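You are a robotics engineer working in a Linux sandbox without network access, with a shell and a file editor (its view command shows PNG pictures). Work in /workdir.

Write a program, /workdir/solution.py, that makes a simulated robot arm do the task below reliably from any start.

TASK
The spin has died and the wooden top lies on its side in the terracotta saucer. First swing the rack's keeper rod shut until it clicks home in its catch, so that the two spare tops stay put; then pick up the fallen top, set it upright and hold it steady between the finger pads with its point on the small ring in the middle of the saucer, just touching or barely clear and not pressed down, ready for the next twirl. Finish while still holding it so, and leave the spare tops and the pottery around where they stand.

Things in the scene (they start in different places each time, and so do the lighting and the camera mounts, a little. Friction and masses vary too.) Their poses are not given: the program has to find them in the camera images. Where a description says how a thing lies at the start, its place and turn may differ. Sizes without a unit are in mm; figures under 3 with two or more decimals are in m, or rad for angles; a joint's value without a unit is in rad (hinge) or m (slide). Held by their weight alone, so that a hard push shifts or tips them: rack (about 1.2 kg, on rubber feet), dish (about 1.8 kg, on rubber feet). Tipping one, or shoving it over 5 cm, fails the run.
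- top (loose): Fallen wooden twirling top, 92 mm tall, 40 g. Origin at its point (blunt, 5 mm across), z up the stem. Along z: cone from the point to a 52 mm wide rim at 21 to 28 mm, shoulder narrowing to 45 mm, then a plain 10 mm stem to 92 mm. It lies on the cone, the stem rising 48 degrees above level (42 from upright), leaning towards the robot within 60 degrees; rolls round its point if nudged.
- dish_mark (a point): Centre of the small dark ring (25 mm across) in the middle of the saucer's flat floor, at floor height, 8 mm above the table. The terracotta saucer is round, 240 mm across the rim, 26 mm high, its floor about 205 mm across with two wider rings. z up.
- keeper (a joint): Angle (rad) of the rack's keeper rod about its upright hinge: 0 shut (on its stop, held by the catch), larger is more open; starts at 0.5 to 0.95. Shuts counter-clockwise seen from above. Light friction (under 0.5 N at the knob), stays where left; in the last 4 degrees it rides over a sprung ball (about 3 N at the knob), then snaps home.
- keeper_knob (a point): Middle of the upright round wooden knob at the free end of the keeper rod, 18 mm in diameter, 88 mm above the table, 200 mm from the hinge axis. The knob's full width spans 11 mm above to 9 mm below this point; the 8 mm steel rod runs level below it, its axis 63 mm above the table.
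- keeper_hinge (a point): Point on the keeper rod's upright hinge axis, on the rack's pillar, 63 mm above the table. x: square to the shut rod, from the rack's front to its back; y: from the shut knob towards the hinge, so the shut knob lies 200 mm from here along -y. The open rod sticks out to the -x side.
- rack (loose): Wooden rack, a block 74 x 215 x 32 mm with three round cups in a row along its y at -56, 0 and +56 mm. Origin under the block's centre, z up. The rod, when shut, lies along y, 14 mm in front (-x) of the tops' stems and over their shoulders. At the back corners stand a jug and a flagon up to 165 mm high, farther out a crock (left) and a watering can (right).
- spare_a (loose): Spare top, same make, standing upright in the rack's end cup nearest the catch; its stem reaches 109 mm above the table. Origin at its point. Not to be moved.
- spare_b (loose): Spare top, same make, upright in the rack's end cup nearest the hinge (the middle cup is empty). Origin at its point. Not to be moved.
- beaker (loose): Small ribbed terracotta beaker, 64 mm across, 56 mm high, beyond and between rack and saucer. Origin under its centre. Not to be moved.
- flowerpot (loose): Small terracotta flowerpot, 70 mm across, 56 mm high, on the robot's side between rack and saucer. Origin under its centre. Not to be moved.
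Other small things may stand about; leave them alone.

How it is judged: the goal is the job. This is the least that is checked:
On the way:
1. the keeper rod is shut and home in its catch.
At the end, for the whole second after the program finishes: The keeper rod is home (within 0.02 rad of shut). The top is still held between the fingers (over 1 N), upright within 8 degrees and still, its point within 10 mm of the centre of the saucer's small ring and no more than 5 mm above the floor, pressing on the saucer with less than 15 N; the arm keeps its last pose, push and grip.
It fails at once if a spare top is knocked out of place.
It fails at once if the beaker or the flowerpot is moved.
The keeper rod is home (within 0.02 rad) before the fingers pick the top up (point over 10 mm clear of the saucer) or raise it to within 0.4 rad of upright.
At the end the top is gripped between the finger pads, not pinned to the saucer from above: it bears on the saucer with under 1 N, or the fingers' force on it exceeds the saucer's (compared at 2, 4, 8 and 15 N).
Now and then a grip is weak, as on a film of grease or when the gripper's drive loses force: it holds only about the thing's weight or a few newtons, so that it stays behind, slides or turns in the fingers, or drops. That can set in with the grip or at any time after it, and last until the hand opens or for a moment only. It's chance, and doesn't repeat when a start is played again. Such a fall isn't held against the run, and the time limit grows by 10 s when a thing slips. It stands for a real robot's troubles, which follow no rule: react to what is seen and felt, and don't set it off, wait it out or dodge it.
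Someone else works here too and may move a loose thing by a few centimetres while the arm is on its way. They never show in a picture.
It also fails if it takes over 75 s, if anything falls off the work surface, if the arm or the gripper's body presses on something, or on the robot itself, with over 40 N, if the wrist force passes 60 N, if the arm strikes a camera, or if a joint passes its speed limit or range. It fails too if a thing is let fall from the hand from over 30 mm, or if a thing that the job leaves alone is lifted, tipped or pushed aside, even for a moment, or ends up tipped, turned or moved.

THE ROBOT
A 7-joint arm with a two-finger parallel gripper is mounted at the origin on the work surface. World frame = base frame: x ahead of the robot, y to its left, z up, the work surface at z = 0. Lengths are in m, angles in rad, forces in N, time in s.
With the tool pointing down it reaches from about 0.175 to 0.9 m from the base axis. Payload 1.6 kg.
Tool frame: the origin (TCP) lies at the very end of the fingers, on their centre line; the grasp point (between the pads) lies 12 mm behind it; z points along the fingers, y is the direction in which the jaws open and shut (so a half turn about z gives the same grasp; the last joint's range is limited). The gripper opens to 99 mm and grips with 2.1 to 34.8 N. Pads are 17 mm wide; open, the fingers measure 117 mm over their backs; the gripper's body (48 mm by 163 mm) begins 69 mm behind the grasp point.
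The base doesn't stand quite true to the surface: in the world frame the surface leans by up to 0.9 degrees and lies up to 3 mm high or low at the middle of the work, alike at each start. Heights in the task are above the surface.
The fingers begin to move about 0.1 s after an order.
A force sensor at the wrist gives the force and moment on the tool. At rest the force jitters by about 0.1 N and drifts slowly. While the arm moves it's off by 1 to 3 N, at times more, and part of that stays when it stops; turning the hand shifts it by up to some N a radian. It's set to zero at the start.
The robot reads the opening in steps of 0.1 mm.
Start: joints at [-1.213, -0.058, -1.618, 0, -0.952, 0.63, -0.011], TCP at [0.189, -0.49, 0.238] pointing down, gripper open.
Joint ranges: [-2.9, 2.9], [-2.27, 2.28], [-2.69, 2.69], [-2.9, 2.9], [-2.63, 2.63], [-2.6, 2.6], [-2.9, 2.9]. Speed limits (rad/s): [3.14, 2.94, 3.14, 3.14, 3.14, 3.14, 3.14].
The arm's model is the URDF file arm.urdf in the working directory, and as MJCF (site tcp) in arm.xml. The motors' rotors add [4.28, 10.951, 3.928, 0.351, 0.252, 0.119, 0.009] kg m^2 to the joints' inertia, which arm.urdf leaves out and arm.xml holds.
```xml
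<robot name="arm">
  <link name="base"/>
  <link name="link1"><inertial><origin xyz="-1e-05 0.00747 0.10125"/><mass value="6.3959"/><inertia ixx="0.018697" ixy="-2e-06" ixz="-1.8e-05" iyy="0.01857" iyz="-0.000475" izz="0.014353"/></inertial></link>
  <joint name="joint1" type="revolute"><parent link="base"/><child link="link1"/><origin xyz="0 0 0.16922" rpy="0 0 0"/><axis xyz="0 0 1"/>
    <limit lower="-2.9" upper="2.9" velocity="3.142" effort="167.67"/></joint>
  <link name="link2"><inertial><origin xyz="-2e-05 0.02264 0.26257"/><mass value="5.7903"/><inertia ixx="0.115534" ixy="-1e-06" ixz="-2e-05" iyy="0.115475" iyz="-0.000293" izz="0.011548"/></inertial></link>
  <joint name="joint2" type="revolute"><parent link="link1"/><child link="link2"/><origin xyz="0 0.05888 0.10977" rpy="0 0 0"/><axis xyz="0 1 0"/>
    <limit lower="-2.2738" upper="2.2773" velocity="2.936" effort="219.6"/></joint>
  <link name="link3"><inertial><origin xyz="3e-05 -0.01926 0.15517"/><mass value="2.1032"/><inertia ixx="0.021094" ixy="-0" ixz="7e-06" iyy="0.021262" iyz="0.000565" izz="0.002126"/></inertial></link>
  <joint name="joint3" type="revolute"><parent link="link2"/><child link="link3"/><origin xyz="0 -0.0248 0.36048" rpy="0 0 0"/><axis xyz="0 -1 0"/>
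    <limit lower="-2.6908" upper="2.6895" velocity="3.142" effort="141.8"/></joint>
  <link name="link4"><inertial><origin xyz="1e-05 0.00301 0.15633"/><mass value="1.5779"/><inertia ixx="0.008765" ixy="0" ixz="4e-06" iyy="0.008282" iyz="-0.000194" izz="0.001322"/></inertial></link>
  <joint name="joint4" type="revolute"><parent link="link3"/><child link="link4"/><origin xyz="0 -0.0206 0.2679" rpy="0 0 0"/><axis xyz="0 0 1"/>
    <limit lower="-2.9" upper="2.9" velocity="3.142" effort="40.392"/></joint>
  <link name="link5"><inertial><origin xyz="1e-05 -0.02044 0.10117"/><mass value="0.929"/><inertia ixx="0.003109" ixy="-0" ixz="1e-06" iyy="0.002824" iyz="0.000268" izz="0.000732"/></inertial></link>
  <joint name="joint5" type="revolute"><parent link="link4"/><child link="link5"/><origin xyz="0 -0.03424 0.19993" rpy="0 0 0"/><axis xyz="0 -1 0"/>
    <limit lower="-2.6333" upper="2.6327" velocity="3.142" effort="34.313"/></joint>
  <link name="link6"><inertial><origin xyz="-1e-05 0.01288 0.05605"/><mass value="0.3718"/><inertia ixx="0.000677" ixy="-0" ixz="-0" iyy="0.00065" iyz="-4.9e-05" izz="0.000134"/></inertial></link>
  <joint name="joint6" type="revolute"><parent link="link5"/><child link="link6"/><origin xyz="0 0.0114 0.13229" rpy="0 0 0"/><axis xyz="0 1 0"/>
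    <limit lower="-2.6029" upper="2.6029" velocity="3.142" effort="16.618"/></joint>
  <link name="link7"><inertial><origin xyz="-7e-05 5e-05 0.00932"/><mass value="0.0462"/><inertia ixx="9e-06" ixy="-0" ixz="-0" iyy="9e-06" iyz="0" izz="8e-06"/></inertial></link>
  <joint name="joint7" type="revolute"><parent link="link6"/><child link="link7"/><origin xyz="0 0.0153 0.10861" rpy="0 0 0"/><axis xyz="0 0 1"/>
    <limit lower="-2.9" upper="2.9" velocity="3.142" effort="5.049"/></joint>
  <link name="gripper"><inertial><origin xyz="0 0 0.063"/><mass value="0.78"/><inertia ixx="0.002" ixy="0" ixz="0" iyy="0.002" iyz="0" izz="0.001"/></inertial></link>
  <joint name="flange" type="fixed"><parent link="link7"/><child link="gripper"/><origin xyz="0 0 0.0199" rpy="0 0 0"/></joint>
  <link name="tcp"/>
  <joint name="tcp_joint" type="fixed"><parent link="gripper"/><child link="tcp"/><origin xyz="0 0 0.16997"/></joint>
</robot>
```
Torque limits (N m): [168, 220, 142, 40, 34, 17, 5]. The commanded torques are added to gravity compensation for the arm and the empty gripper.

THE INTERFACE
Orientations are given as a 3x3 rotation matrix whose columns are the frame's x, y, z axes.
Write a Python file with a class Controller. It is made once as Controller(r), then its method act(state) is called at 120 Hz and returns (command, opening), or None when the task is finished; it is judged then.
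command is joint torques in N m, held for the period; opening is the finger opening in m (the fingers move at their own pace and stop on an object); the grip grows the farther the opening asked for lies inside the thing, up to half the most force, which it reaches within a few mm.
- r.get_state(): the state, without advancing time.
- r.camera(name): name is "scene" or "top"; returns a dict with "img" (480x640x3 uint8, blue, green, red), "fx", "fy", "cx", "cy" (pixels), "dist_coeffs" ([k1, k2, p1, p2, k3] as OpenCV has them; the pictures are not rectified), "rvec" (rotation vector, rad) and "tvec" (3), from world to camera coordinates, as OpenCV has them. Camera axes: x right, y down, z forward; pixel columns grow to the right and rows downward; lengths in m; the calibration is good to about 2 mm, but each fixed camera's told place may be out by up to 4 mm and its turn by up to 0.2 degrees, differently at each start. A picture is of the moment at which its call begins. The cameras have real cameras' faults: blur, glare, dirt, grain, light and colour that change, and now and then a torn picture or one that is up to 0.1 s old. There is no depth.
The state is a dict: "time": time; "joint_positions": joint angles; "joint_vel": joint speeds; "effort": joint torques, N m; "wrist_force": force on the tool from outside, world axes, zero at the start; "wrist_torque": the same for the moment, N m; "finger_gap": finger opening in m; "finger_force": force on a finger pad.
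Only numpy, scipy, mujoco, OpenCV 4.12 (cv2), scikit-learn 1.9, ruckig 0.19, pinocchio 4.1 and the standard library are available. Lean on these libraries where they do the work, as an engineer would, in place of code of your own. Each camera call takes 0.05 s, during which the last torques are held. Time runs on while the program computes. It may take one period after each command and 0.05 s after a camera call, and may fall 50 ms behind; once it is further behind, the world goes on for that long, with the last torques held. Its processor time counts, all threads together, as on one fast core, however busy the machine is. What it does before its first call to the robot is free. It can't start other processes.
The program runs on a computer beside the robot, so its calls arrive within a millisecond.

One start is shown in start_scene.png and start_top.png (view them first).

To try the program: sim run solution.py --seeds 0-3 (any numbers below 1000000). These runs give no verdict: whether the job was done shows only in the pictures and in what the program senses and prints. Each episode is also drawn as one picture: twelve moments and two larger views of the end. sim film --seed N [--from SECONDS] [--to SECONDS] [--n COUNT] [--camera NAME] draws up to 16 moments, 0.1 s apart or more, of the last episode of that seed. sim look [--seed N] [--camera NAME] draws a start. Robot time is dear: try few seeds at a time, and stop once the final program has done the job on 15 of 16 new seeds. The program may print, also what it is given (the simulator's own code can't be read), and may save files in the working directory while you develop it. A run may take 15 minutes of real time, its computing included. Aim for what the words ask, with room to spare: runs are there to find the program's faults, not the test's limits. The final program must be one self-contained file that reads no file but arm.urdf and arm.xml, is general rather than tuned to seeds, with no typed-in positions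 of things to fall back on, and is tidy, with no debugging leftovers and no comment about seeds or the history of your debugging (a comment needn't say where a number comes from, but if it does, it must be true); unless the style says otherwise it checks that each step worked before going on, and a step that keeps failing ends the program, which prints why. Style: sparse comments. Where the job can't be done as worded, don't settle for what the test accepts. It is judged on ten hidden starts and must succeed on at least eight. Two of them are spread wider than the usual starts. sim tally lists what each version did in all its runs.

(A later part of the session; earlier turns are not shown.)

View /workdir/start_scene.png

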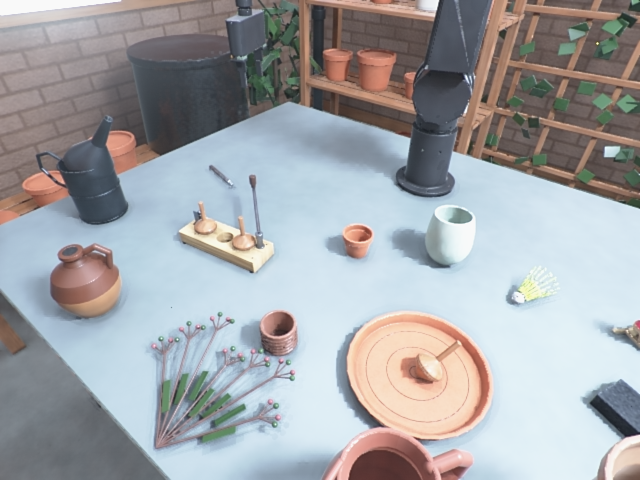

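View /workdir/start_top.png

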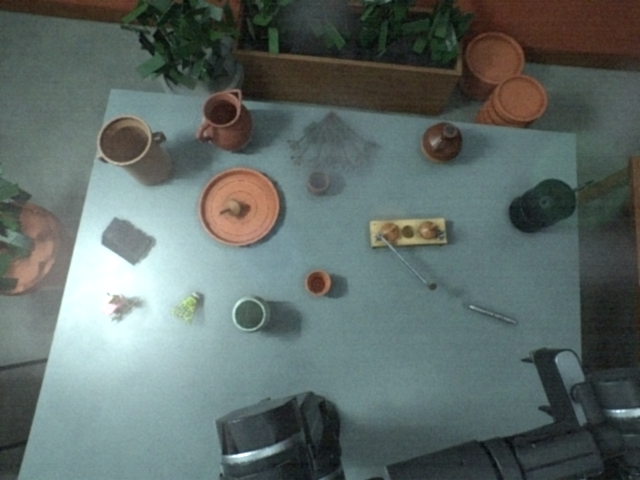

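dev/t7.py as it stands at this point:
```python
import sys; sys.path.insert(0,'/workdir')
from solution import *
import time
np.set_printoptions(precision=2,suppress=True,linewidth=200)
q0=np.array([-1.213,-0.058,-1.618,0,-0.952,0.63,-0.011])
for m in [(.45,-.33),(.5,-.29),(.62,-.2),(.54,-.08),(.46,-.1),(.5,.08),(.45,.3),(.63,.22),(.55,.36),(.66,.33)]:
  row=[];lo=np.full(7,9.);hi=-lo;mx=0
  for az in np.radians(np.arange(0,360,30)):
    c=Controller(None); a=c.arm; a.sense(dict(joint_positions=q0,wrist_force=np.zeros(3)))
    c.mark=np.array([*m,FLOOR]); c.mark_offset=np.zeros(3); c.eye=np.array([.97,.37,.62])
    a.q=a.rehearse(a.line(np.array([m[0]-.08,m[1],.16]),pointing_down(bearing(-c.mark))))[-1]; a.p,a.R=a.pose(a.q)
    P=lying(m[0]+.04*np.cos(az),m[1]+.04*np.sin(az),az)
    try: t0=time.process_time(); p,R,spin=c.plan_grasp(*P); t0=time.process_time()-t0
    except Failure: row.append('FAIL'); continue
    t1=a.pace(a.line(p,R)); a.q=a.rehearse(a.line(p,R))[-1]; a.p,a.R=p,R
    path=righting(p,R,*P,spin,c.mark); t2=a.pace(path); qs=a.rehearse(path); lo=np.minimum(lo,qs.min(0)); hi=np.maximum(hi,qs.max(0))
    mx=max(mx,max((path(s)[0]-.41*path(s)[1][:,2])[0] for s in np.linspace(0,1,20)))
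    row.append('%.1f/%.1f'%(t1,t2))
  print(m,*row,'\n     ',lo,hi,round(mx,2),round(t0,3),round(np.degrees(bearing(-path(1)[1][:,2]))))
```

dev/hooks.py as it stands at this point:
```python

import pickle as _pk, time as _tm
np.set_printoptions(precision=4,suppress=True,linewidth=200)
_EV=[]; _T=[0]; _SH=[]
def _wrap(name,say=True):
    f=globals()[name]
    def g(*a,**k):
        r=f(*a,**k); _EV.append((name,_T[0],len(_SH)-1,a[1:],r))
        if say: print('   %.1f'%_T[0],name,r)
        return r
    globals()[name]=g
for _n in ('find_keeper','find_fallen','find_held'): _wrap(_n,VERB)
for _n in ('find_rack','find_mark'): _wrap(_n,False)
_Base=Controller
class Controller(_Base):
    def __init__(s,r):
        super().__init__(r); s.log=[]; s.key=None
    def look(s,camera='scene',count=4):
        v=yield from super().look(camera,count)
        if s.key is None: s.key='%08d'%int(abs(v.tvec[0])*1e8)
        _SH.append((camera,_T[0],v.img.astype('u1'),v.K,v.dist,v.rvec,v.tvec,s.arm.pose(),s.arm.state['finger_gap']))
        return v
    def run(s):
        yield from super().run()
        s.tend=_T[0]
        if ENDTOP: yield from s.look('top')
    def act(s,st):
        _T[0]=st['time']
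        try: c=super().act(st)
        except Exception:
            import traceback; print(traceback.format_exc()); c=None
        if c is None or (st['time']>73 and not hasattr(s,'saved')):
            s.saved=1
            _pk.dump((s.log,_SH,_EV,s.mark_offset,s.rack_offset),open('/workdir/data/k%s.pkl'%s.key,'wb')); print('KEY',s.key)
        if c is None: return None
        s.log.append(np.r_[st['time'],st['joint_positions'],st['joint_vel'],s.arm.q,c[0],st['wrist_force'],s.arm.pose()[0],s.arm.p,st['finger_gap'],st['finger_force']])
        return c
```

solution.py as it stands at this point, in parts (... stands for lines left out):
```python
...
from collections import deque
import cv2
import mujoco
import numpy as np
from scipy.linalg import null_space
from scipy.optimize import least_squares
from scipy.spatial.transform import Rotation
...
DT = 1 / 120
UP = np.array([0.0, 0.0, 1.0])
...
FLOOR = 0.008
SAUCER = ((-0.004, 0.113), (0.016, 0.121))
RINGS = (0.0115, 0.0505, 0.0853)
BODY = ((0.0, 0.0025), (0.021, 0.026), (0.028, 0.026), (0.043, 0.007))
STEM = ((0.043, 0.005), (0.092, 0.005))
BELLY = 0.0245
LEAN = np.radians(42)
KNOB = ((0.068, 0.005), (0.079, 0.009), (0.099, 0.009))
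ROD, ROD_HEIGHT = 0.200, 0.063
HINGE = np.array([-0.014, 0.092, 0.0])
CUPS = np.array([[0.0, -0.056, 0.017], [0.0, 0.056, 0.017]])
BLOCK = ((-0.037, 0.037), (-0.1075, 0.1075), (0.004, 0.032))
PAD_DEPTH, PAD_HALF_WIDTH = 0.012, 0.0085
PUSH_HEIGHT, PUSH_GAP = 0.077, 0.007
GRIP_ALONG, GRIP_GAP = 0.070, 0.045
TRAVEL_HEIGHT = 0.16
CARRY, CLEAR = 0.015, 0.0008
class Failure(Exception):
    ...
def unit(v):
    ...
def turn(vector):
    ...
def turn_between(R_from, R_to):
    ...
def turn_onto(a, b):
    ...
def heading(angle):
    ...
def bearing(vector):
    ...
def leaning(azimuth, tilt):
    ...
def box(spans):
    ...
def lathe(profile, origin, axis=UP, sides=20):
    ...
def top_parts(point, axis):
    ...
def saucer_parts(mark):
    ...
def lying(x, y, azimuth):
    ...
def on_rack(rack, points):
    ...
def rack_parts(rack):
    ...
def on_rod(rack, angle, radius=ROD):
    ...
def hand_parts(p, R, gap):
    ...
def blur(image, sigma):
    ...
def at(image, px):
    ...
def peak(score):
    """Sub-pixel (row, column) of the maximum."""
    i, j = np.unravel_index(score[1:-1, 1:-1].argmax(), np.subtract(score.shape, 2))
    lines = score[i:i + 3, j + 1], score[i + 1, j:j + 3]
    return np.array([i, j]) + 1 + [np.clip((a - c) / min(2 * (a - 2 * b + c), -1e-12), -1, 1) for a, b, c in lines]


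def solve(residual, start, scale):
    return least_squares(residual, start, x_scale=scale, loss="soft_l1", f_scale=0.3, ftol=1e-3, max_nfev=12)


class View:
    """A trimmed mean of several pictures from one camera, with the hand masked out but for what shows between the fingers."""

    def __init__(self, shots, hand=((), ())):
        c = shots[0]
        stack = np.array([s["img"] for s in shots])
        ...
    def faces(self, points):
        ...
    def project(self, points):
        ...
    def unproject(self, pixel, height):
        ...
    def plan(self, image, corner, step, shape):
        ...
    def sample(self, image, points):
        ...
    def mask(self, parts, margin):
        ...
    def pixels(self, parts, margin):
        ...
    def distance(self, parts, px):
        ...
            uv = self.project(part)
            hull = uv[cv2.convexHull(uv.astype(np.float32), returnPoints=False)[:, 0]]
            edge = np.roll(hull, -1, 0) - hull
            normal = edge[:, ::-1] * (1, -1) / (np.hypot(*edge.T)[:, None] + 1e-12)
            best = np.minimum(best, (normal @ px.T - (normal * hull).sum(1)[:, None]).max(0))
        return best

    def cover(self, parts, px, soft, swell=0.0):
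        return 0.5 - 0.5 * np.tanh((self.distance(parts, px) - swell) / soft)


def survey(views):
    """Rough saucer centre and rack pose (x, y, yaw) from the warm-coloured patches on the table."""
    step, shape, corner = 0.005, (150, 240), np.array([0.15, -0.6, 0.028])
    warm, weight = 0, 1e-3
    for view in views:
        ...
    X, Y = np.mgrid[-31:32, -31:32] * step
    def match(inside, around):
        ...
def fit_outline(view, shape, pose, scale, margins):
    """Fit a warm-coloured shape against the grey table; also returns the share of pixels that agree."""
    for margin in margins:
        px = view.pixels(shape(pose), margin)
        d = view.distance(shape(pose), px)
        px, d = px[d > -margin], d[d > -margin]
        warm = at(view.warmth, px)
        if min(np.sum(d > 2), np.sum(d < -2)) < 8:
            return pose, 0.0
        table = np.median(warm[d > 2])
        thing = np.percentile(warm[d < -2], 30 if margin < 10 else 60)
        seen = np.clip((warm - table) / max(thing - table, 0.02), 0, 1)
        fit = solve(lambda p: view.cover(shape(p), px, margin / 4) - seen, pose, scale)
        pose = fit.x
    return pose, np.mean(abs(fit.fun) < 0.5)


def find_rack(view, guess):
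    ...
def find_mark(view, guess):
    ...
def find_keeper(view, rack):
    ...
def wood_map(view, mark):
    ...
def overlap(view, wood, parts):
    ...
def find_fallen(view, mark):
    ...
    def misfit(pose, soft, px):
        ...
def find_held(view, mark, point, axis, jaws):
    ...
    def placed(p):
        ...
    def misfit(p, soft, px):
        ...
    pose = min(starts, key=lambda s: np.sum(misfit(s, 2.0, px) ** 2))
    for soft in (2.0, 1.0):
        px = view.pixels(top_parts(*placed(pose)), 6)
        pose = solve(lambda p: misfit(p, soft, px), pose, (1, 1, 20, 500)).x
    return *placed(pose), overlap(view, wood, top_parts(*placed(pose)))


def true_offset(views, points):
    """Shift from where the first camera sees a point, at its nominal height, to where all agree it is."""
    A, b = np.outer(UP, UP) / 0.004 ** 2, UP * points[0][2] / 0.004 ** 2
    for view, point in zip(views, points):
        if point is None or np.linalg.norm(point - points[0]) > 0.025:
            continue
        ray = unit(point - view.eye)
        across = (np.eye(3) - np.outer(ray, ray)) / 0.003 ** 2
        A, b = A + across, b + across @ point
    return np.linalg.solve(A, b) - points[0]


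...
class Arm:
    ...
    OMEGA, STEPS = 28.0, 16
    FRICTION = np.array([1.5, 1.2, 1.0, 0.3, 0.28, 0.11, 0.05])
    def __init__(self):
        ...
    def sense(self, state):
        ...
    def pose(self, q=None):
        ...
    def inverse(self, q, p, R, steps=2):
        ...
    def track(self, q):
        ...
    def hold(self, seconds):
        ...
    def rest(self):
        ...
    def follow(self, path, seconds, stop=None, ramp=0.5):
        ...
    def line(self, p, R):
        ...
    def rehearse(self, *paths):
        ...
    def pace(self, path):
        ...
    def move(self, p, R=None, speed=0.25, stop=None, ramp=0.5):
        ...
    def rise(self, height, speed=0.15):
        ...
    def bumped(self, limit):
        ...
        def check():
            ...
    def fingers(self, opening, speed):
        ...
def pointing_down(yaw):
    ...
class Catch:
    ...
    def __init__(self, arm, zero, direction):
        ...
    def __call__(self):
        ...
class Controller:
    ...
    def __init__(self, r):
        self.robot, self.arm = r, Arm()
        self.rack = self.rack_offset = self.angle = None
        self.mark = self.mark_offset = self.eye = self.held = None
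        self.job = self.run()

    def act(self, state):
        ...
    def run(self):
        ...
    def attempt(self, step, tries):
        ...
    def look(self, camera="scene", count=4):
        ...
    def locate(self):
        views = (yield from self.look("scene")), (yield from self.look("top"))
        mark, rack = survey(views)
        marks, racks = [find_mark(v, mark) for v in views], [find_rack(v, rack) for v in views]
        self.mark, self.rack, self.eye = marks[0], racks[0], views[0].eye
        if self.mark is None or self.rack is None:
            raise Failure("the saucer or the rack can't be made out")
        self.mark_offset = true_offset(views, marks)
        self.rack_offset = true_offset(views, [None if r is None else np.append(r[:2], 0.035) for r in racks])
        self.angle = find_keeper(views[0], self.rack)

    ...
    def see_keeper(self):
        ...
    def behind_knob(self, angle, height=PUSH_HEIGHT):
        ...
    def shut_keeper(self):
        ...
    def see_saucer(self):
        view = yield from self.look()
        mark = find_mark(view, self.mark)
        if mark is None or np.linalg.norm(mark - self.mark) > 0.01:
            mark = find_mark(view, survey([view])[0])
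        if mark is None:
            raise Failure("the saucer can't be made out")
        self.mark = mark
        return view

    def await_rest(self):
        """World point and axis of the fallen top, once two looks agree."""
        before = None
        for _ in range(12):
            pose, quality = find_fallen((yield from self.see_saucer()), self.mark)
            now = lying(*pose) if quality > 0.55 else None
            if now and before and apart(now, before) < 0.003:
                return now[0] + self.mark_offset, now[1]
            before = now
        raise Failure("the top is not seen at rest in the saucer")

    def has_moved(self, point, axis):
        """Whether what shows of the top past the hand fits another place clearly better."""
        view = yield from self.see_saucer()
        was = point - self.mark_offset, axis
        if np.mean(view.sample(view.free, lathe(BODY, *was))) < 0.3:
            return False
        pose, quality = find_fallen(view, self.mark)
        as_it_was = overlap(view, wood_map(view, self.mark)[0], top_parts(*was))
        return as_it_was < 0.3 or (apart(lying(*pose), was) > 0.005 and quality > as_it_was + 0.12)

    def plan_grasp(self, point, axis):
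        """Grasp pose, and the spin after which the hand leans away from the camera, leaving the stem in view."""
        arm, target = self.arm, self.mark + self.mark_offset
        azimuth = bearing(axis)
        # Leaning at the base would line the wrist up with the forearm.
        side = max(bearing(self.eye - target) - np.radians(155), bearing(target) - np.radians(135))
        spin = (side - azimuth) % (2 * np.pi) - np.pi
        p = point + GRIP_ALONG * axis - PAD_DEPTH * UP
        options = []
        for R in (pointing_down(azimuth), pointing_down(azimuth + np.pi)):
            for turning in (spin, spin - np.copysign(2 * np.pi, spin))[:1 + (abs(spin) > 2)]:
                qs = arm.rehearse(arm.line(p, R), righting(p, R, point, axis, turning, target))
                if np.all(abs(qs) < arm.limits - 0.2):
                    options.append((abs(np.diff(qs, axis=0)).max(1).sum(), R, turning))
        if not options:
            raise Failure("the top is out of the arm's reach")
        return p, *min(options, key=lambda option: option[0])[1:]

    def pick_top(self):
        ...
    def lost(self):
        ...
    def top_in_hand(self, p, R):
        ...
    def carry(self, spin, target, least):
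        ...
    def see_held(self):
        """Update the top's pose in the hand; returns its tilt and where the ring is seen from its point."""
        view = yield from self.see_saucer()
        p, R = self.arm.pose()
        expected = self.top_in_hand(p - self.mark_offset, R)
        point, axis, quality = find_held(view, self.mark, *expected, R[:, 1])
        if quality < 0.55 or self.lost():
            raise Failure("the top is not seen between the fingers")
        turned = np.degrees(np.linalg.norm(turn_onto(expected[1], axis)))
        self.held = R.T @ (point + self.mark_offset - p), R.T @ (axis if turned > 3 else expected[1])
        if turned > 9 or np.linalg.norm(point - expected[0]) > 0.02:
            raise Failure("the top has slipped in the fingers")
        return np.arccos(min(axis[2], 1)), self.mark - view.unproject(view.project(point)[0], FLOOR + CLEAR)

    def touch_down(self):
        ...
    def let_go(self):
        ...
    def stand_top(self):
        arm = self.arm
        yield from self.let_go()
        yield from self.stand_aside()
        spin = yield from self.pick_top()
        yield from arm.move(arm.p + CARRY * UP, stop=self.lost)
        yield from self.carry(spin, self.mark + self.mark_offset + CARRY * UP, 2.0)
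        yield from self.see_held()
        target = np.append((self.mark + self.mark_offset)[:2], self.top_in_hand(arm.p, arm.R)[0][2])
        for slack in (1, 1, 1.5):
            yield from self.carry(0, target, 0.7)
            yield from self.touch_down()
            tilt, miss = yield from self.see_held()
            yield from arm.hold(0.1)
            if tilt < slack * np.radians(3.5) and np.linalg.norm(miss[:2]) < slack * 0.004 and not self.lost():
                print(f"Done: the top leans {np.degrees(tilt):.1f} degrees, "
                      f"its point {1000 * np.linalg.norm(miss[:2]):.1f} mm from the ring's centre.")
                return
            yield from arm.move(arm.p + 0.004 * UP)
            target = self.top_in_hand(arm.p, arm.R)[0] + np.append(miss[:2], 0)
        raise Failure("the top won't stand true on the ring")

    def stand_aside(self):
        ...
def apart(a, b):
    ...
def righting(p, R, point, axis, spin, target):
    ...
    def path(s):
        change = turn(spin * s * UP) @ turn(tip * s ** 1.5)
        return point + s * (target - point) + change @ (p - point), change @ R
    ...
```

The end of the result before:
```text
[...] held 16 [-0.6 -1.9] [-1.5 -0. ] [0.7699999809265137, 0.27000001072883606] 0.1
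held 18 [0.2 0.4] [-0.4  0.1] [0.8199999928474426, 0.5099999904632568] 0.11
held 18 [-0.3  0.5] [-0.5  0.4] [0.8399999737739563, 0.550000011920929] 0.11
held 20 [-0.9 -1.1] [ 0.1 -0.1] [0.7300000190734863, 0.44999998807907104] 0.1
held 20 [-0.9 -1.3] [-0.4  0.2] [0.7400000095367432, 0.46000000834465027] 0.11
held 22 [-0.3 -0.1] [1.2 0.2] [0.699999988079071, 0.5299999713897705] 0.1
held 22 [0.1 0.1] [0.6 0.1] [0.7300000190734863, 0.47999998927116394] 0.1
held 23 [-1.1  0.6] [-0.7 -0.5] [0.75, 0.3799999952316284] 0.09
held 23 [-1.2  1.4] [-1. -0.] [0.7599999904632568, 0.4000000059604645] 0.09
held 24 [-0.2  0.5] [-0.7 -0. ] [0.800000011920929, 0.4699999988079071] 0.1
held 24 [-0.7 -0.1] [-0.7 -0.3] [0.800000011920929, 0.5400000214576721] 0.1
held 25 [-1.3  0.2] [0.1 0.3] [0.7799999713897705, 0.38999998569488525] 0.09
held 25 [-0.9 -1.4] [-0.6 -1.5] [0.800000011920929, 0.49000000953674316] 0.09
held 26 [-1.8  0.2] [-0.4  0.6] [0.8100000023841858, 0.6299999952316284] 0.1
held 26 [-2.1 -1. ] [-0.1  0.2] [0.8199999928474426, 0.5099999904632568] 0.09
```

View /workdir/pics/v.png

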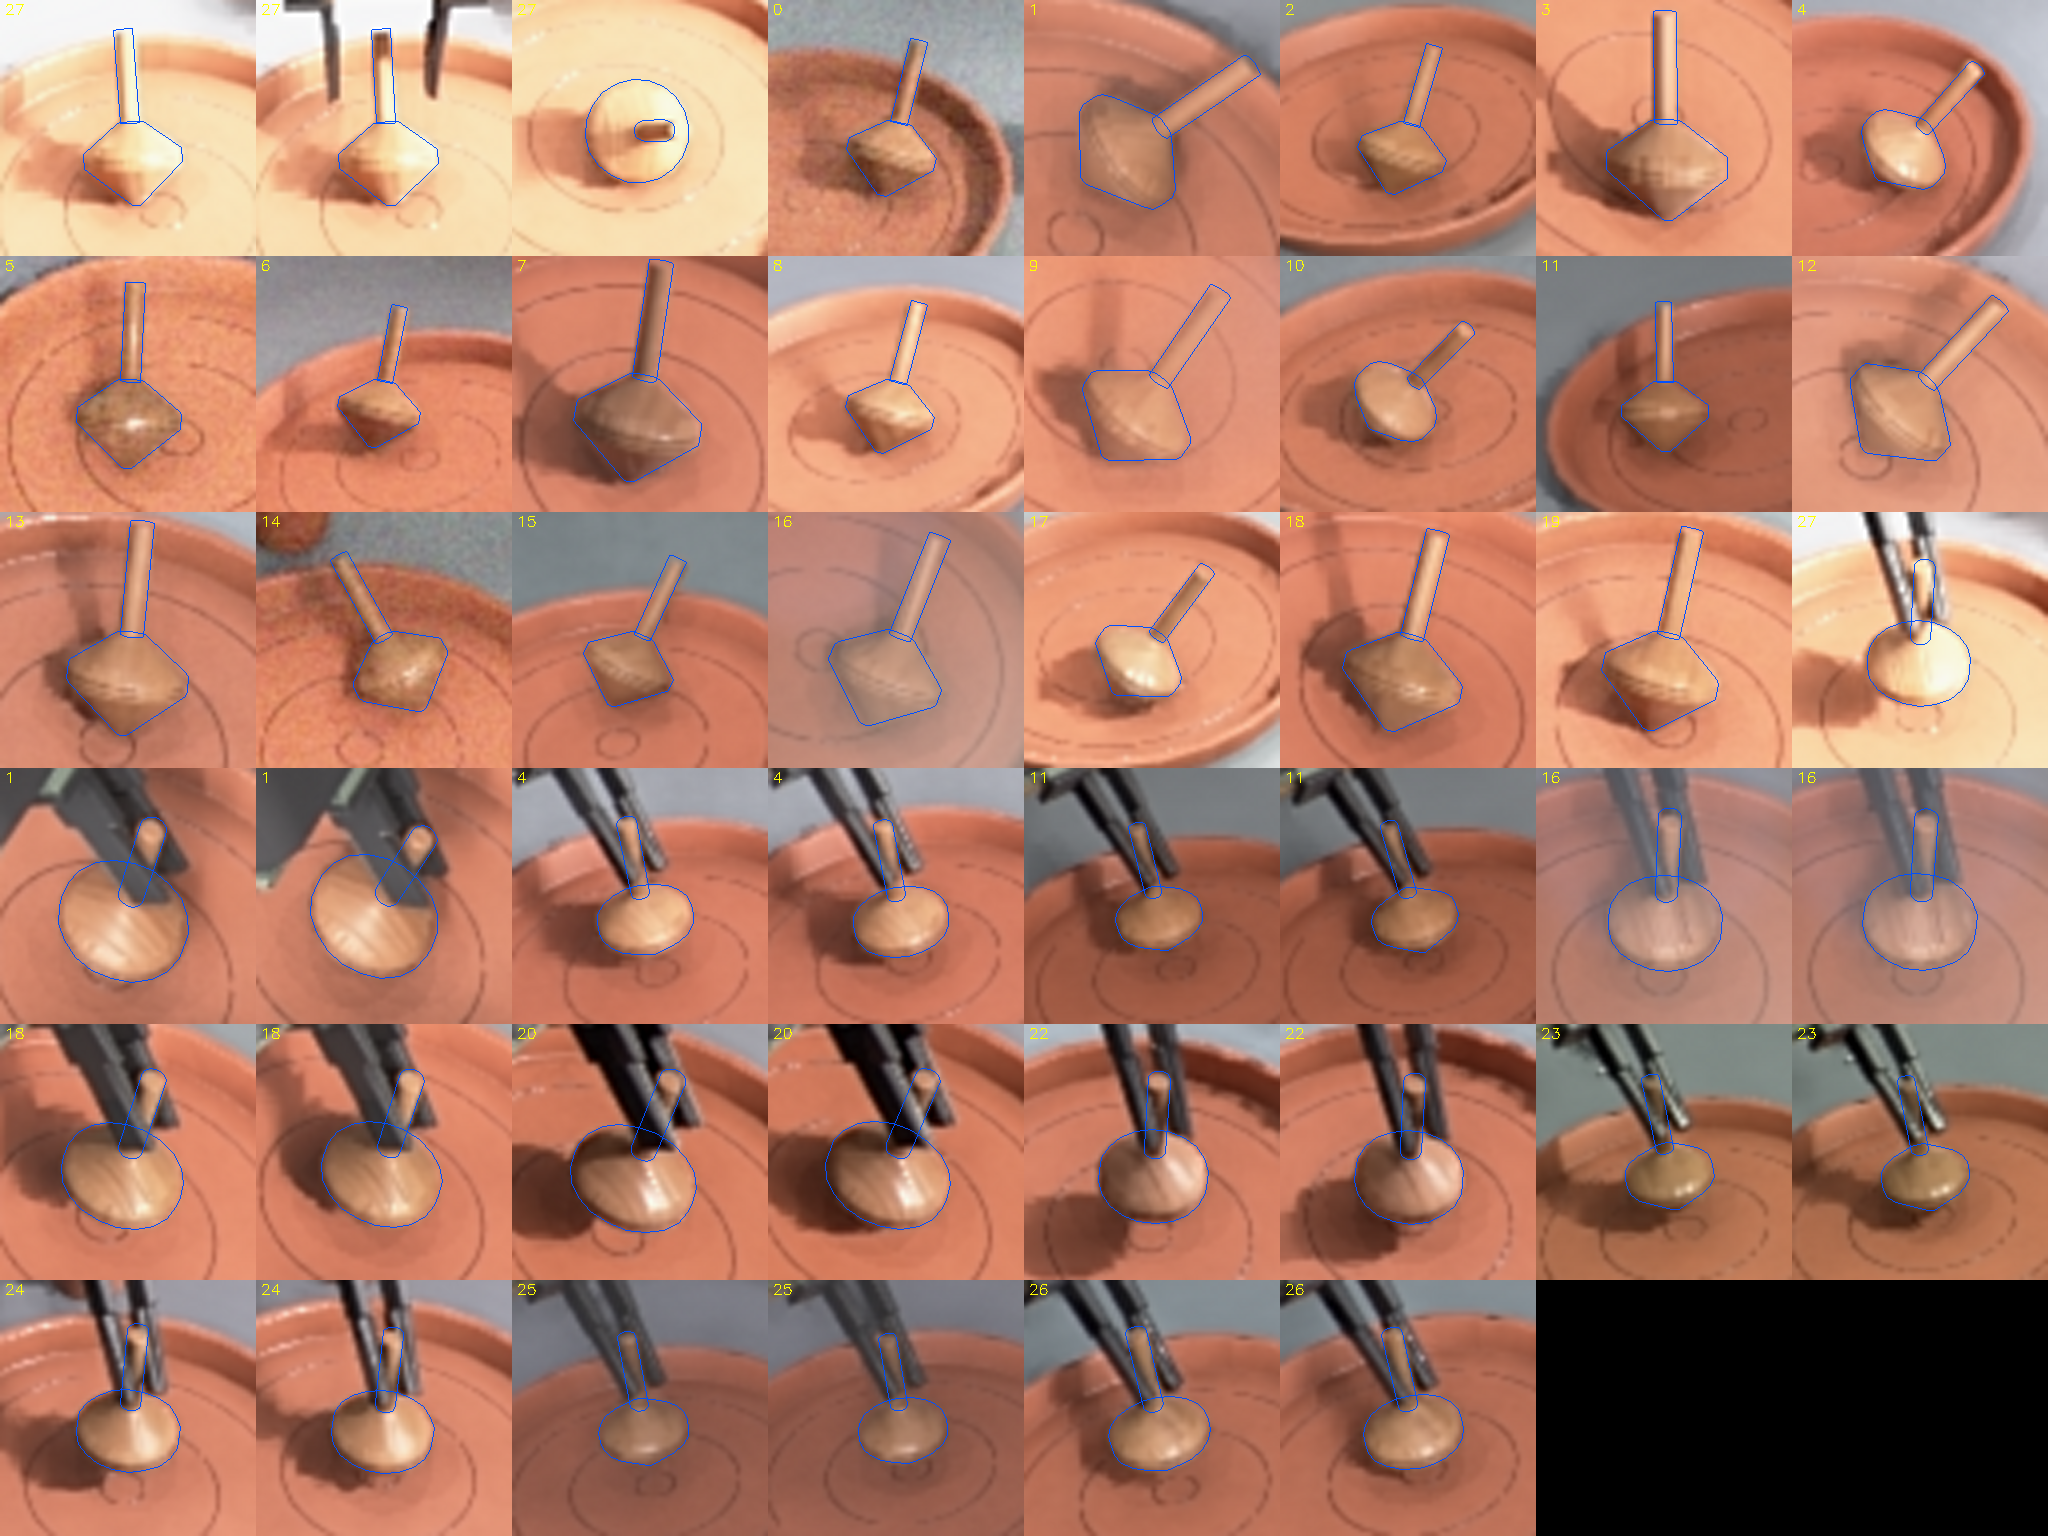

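```bash
cd /workdir; python3 - <<'E'
v=open('dev/part_vision.py').read()
a=v.index('EW,EK,WW='); b=v.index('def true_offset')
v=v[:a]+'''
def soft_best(values, scores):
    return np.average(values, weights=np.exp((np.array(scores) - max(scores)) / 4))


class TopFinder:
    """Slides outlines of the top over the saucer, scoring wood colour inside them and edges along them."""

    PAD = 150

    def __init__(self, view, mark):
        self.view, self.mark = view, mark
        self.scale = np.linalg.norm(view.eye - mark) / view.K[0, 0]
        # The camera compresses highlights, and where it clips the saucer's red, colour says little.
        picture = view.img + 0.0135 * np.maximum(view.img - 200, 0) ** 2
        clipped = np.mean(at(view.img, view.pixels(saucer_parts(mark), 0))[:, 2] > 247)
        wood = max(1 - 1.5 * clipped, 0.25) * (2 * wood_map(view, mark, picture) - 1) * view.free
        lines = edges(blur(np.log(picture[..., 0] + picture[..., 1] + 20), 0.6), 0.012)
        lines *= cv2.erode(view.free, np.ones((3, 3), np.uint8))[..., None]
        self.evidence = np.pad(np.dstack([wood, lines]).astype(np.float32), ((self.PAD,) * 2, (self.PAD,) * 2, (0, 0)))

    def compare(self, point, axis, reach):
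        """What a top in this pose would show, and the evidence up to `reach` pixels around it."""
        view, parts = self.view, top_parts(point, axis)
        uv = view.project(np.vstack(parts))
        corner = uv.min(0).astype(int) - 3
        width, height = uv.max(0).astype(int) + 5 - corner
        px = np.mgrid[:height, :width][::-1].reshape(2, -1).T + corner
        body, stem = (view.distance([part], px).reshape(height, width).astype(np.float32) for part in parts)
        outline = border = np.minimum(body, stem)
        if unit(view.eye - point) @ axis > 0.85:
            border = np.where(abs(stem) < abs(outline), stem, outline)
        lines = 1.5 * edges(border, 0.3) * np.exp(-(border / 0.8) ** 2)[..., None]
        x, y = np.maximum(corner + self.PAD - reach, 0)
        return (np.dstack([0.5 - 0.5 * np.tanh(outline), lines]),
                self.evidence[y:y + height + 2 * reach, x:x + width + 2 * reach])

    def match(self, point, axis, reach):
        """The best score within reach, and the pixel shift that gives it."""
        template, seen = self.compare(point, axis, reach)
        score = cv2.matchTemplate(seen, template, cv2.TM_CCORR)
        row, column = peak(score)
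        return map_coordinates(score, [[row], [column]])[0], np.array([column, row]) - reach

    def quality(self, point, axis):
        """Agreement of the unhidden part with the picture: up to 1 for colour plus up to 1 for edges."""
        template, seen = self.compare(point, axis, 0)
        template = template * seen[..., 1:].any(2, keepdims=True)
        colour, *lines = (template * seen).sum((0, 1))
        return colour / (template[..., 0].sum() + 20) + sum(lines) / (np.hypot(*template.T[1:]).sum() + 20)

    def fallen(self):
        """Point and axis of the top that lies in the saucer."""
        view = self.view

        def attempt(belly, azimuth, reach):
            point, axis = lying(*(belly - BELLY * leaning(azimuth, LEAN))[:2], azimuth)
            score, shift = self.match(point, axis, reach)
            return score, azimuth, *(view.unproject(view.project(point)[0] + shift, point[2]) + BELLY * axis)

        belly = self.mark
        for step, reach in ((15, int(0.1 / self.scale)), (8, 7)):
            _, azimuth, *belly = max(attempt(belly, a, reach) for a in np.radians(np.arange(0, 360, step)))
        azimuths = azimuth + np.radians(np.arange(-10, 11, 2))
        _, azimuth, *belly = attempt(belly, soft_best(azimuths, [attempt(belly, a, 3)[0] for a in azimuths]), 3)
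        return lying(*(belly - BELLY * leaning(azimuth, LEAN))[:2], azimuth)

    def held(self, point, axis, jaws):
        """Point and axis of the held top, which may have slid, or turned in the plane of the pads."""
        grip = point + GRIP_ALONG * axis

        def attempt(angle):
            turned = turn(angle * jaws) @ axis
            score, shift = self.match(grip - GRIP_ALONG * turned, turned, 10)
            shift = self.scale * shift @ self.view.R[:2]
            return score - shift @ shift / 0.004 ** 2 - abs(angle) / 0.05, grip - GRIP_ALONG * turned + shift, turned

        rough = max(np.radians(np.arange(-56, 57, 4)), key=lambda a: attempt(a)[0])
        angles = rough + np.radians(np.arange(-6, 7))
        return attempt(soft_best(angles, [attempt(a)[0] for a in angles]))[1:]


'''+v[b:]
v=v.replace('''    def cover(self, parts, px, soft, swell=0.0):
        return 0.5 - 0.5 * np.tanh((self.distance(parts, px) - swell) / soft)

''','').replace('''def solve(residual, start, scale):
    return least_squares(residual, start, x_scale=scale, loss="soft_l1", f_scale=0.3, ftol=1e-3, max_nfev=12)


''','').replace('''        fit = solve(lambda p: view.cover(shape(p), px, margin / 4) - seen, pose, scale)
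''','''        fit = least_squares(lambda p: 0.5 - 0.5 * np.tanh(4 / margin * view.distance(shape(p), px)) - seen, pose,
                            x_scale=scale, loss="soft_l1", f_scale=0.3, ftol=1e-3, max_nfev=12)
''')
open('dev/part_vision.py','w').write(v)
t=open('dev/part_task.py').read()
t=t.replace('''        self.mark = mark
        return view
''','''        self.mark = mark
        return TopFinder(view, mark)
''')
t=t.replace('''            pose, quality = find_fallen((yield from self.see_saucer()), self.mark)
            now = lying(*pose) if quality > 0.55 else None
            if now and before and apart(now, before) < 0.003:
                return now[0] + self.mark_offset, now[1]
''','''            finder = yield from self.see_saucer()
            now = finder.fallen()
            if before and apart(now, before) < 0.004 and finder.quality(*now) > 0.35:
                return now[0] + self.mark_offset, now[1]
''').replace("for _ in range(12):","for _ in range(8):")
a=t.index('        view = yield from self.see_saucer()\n        was'); b=t.index('    def plan_grasp')
t=t[:a]+'''        finder = yield from self.see_saucer()
        was = point - self.mark_offset, axis
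        if np.mean(finder.view.sample(finder.view.free, lathe(BODY, *was))) < 0.3:
            return False
        now, as_it_was = finder.fallen(), finder.quality(*was)
        return as_it_was < 0.1 or (apart(now, was) > 0.006 and finder.quality(*now) > 1.35 * as_it_was)

'''+t[b:]
t=t.replace('''        view = yield from self.see_saucer()
        p, R = self.arm.pose()''','''        finder = yield from self.see_saucer()
        view, (p, R) = finder.view, self.arm.pose()''').replace('''        point, axis, quality = find_held(view, self.mark, *expected, R[:, 1])
        if quality < 0.55 or self.lost():''','''        point, axis = finder.held(*expected, R[:, 1])
        if finder.quality(point, axis) < 0.35 or self.lost():''').replace("turned > 3 else","turned > 3.5 else").replace("slack * np.radians(3.5)","slack * np.radians(4)").replace("(1, 1, 1.5)","(1, 1, 1.4)")
a=t.index('        """Grasp pose, and the spin'); b=t.index('        spin = (side - azimuth)')
t=t[:a]+'''        """Grasp pose, and the spin after which the hand leans away from the camera and from the tall pottery."""
        arm, target = self.arm, self.mark + self.mark_offset
        azimuth = bearing(axis)
        # Leaning right at the base would line the wrist up with the forearm.
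        side = bearing(target) - np.radians(135)
'''+t[b:]
t=t.replace("tip * s ** 1.5","tip * s ** 2").replace("        self.mark, self.rack, self.eye = marks[0], racks[0], views[0].eye\n","        self.mark, self.rack = marks[0], racks[0]\n").replace("self.mark_offset = self.eye = self.held","self.mark_offset = self.held")
open('dev/part_task.py','w').write(t)

h=open('dev/hooks.py').read()
h=h.replace("for _n in ('find_keeper','find_fallen','find_held'): _wrap(_n,VERB)","""_wrap('find_keeper',VERB)
def _wm(name):
    f=getattr(TopFinder,name)
    def g(s,*a):
        r=f(s,*a); q=float(s.quality(*r)); _EV.append((name,_T[0],len(_SH)-1,(s.mark,*a),(*r,q)))
        if VERB: print('   %.1f'%_T[0],name,*r,round(q,2))
        return r
    setattr(TopFinder,name,g)
_wm('fallen'); _wm('held')""").replace("_pk.dump((s.log,_SH,","_pk.dump((np.array(s.log,'f'),_SH[:55],").replace("ENDTOP: yield","0: yield")
open('dev/hooks.py','w').write(h)
E
cat dev/part_vision.py dev/part_arm.py dev/part_task.py > solution.py
cat > dev/t7.py <<'E'
import sys; sys.path.insert(0,'/workdir')
from solution import *
np.set_printoptions(precision=2,suppress=True,linewidth=200)
q0=np.array([-1.213,-0.058,-1.618,0,-0.952,0.63,-0.011])
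def clear(a,q):
    p,R=a.pose(q); d=a.data; S=[]
    for b,lo,hi in ((5,-.09,.11),(6,-.1,.06)):
        for s in np.linspace(lo,hi,5): S.append((d.xpos[b]+s*d.xmat[b].reshape(3,3)[:,1],.05))
    for y in (-.058,0,.058):
        for z in (.1,.13): S.append((p+R@[0,y,-z],.03))
    S+=[(p-z*R[:,2],.04) for z in (.18,.24)]
    O={'can':[(np.array([.69,-.555,.12])+s*np.array([-.06,.09,.143]),.07-.06*s**.5) for s in np.linspace(0,1,6)],'flagon':[(np.array([.82,-.325,.09]),.08)],'jug':[(np.array([.83,.33,.1]),.1)],'cup':[(np.array([.28,.183,.075]),.06)],'cam':[(np.array([.97,.37,.62]),.05)]}
    return {k:min(np.linalg.norm(c-o)-r-ro for c,r in S for o,ro in v) for k,v in O.items()}|{'low':min(c[2]-r for c,r in S[:10])}
for m in [(.45,-.33),(.5,-.29),(.6,-.3),(.63,-.34),(.62,-.2),(.54,-.08),(.46,-.1),(.5,.08),(.45,.3),(.63,.22),(.55,.36),(.66,.33)]:
  row=[];C={}
  for az in np.radians(np.arange(0,360,30)):
    c=Controller(None); a=c.arm; a.sense(dict(joint_positions=q0,wrist_force=np.zeros(3)))
    c.mark=np.array([*m,FLOOR]); c.mark_offset=np.zeros(3)
    a.q=a.rehearse(a.line(np.array([m[0]-.06,m[1],.16]),pointing_down(bearing(-c.mark))))[-1]; a.p,a.R=a.pose(a.q)
    P=lying(m[0]+.03,m[1]+.04*np.sign(m[1]),az)
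    try: p,R,spin=c.plan_grasp(*P)
    except Failure: row.append('FAIL'); continue
    a.q=a.rehearse(a.line(p,R))[-1]; a.p,a.R=p,R
    path=righting(p,R,*P,spin,c.mark); qs=a.rehearse(path); row.append('%.1f'%a.pace(path))
    if 1.9<az<4.4:
      for q in qs:
        for k,x in clear(a,q).items(): C[k]=min(C.get(k,9),round(float(x),3))
  print(m,*row,C,'psi',round(np.degrees(bearing(np.array([.97-m[0],.37-m[1]]))-bearing(c.mark))+135))
E
python3 dev/t7.py
```

```text
(0.45, -0.33) 3.0 2.4 2.3 2.3 2.4 3.0 3.6 4.3 6.5 5.3 4.3 3.5 {'can': 0.099, 'flagon': 0.185, 'jug': 0.578, 'cup': 0.39, 'cam': 0.692, 'low': 0.165} psi 225
(0.5, -0.29) 3.1 2.5 2.3 2.4 2.4 2.9 3.5 4.2 6.7 5.5 4.5 3.7 {'can': 0.085, 'flagon': 0.134, 'jug': 0.521, 'cup': 0.371, 'cam': 0.639, 'low': 0.165} psi 220
(0.6, -0.3) 3.1 2.6 2.5 2.5 2.5 2.8 3.4 4.0 6.5 5.4 4.5 3.7 {'can': 0.04, 'flagon': 0.04, 'jug': 0.493, 'cup': 0.424, 'cam': 0.594, 'low': 0.164} psi 223
(0.63, -0.34) 3.0 2.5 2.5 2.5 2.5 2.8 3.4 4.0 6.2 5.2 4.4 3.6 {'can': 0.001, 'flagon': 0.017, 'jug': 0.521, 'cup': 0.471, 'cam': 0.611, 'low': 0.164} psi 228
(0.62, -0.2) 3.3 2.7 2.4 2.5 2.5 2.6 3.2 3.9 4.5 5.8 4.8 3.9 {'can': 0.054, 'flagon': 0.046, 'jug': 0.393, 'cup': 0.359, 'cam': 0.516, 'low': 0.164} psi 211
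(0.54, -0.08) 3.4 2.9 2.3 2.2 2.3 2.4 3.1 3.7 4.4 6.3 5.2 4.2 {'can': 0.179, 'flagon': 0.158, 'jug': 0.317, 'cup': 0.226, 'cam': 0.501, 'low': 0.165} psi 190
(0.46, -0.1) 3.3 2.7 2.1 2.0 2.0 2.5 3.2 3.9 4.5 6.2 5.0 4.1 {'can': 0.223, 'flagon': 0.22, 'jug': 0.377, 'cup': 0.202, 'cam': 0.567, 'low': 0.166} psi 190
(0.5, 0.08) 4.1 3.3 2.7 2.2 2.1 2.2 2.6 3.2 3.9 4.5 6.1 5.0 {'can': 0.319, 'flagon': 0.311, 'jug': 0.181, 'cup': 0.104, 'cam': 0.458, 'low': 0.166} psi 158
(0.45, 0.3) 4.7 3.9 3.2 2.6 2.2 2.2 2.3 2.7 3.4 4.0 4.6 5.8 {'can': 0.453, 'flagon': 0.425, 'jug': 0.186, 'cup': 0.051, 'cam': 0.424, 'low': 0.165} psi 109
(0.63, 0.22) 4.2 3.5 2.9 2.4 2.5 2.5 2.5 3.0 3.6 4.3 6.2 5.1 {'can': 0.349, 'flagon': 0.288, 'jug': 0.015, 'cup': 0.189, 'cam': 0.311, 'low': 0.164} psi 140
(0.55, 0.36) 4.6 3.8 3.2 2.7 2.4 2.5 2.5 2.7 3.3 4.0 6.7 5.6 {'can': 0.458, 'flagon': 0.408, 'jug': 0.09, 'cup': 0.15, 'cam': 0.332, 'low': 0.164} psi 103
(0.66, 0.33) 4.3 3.5 3.0 2.5 2.5 2.5 2.5 2.8 3.4 4.1 6.1 5.1 {'can': 0.412, 'flagon': 0.342, 'jug': -0.014, 'cup': 0.23, 'cam': 0.263, 'low': 0.164} psi 116
```

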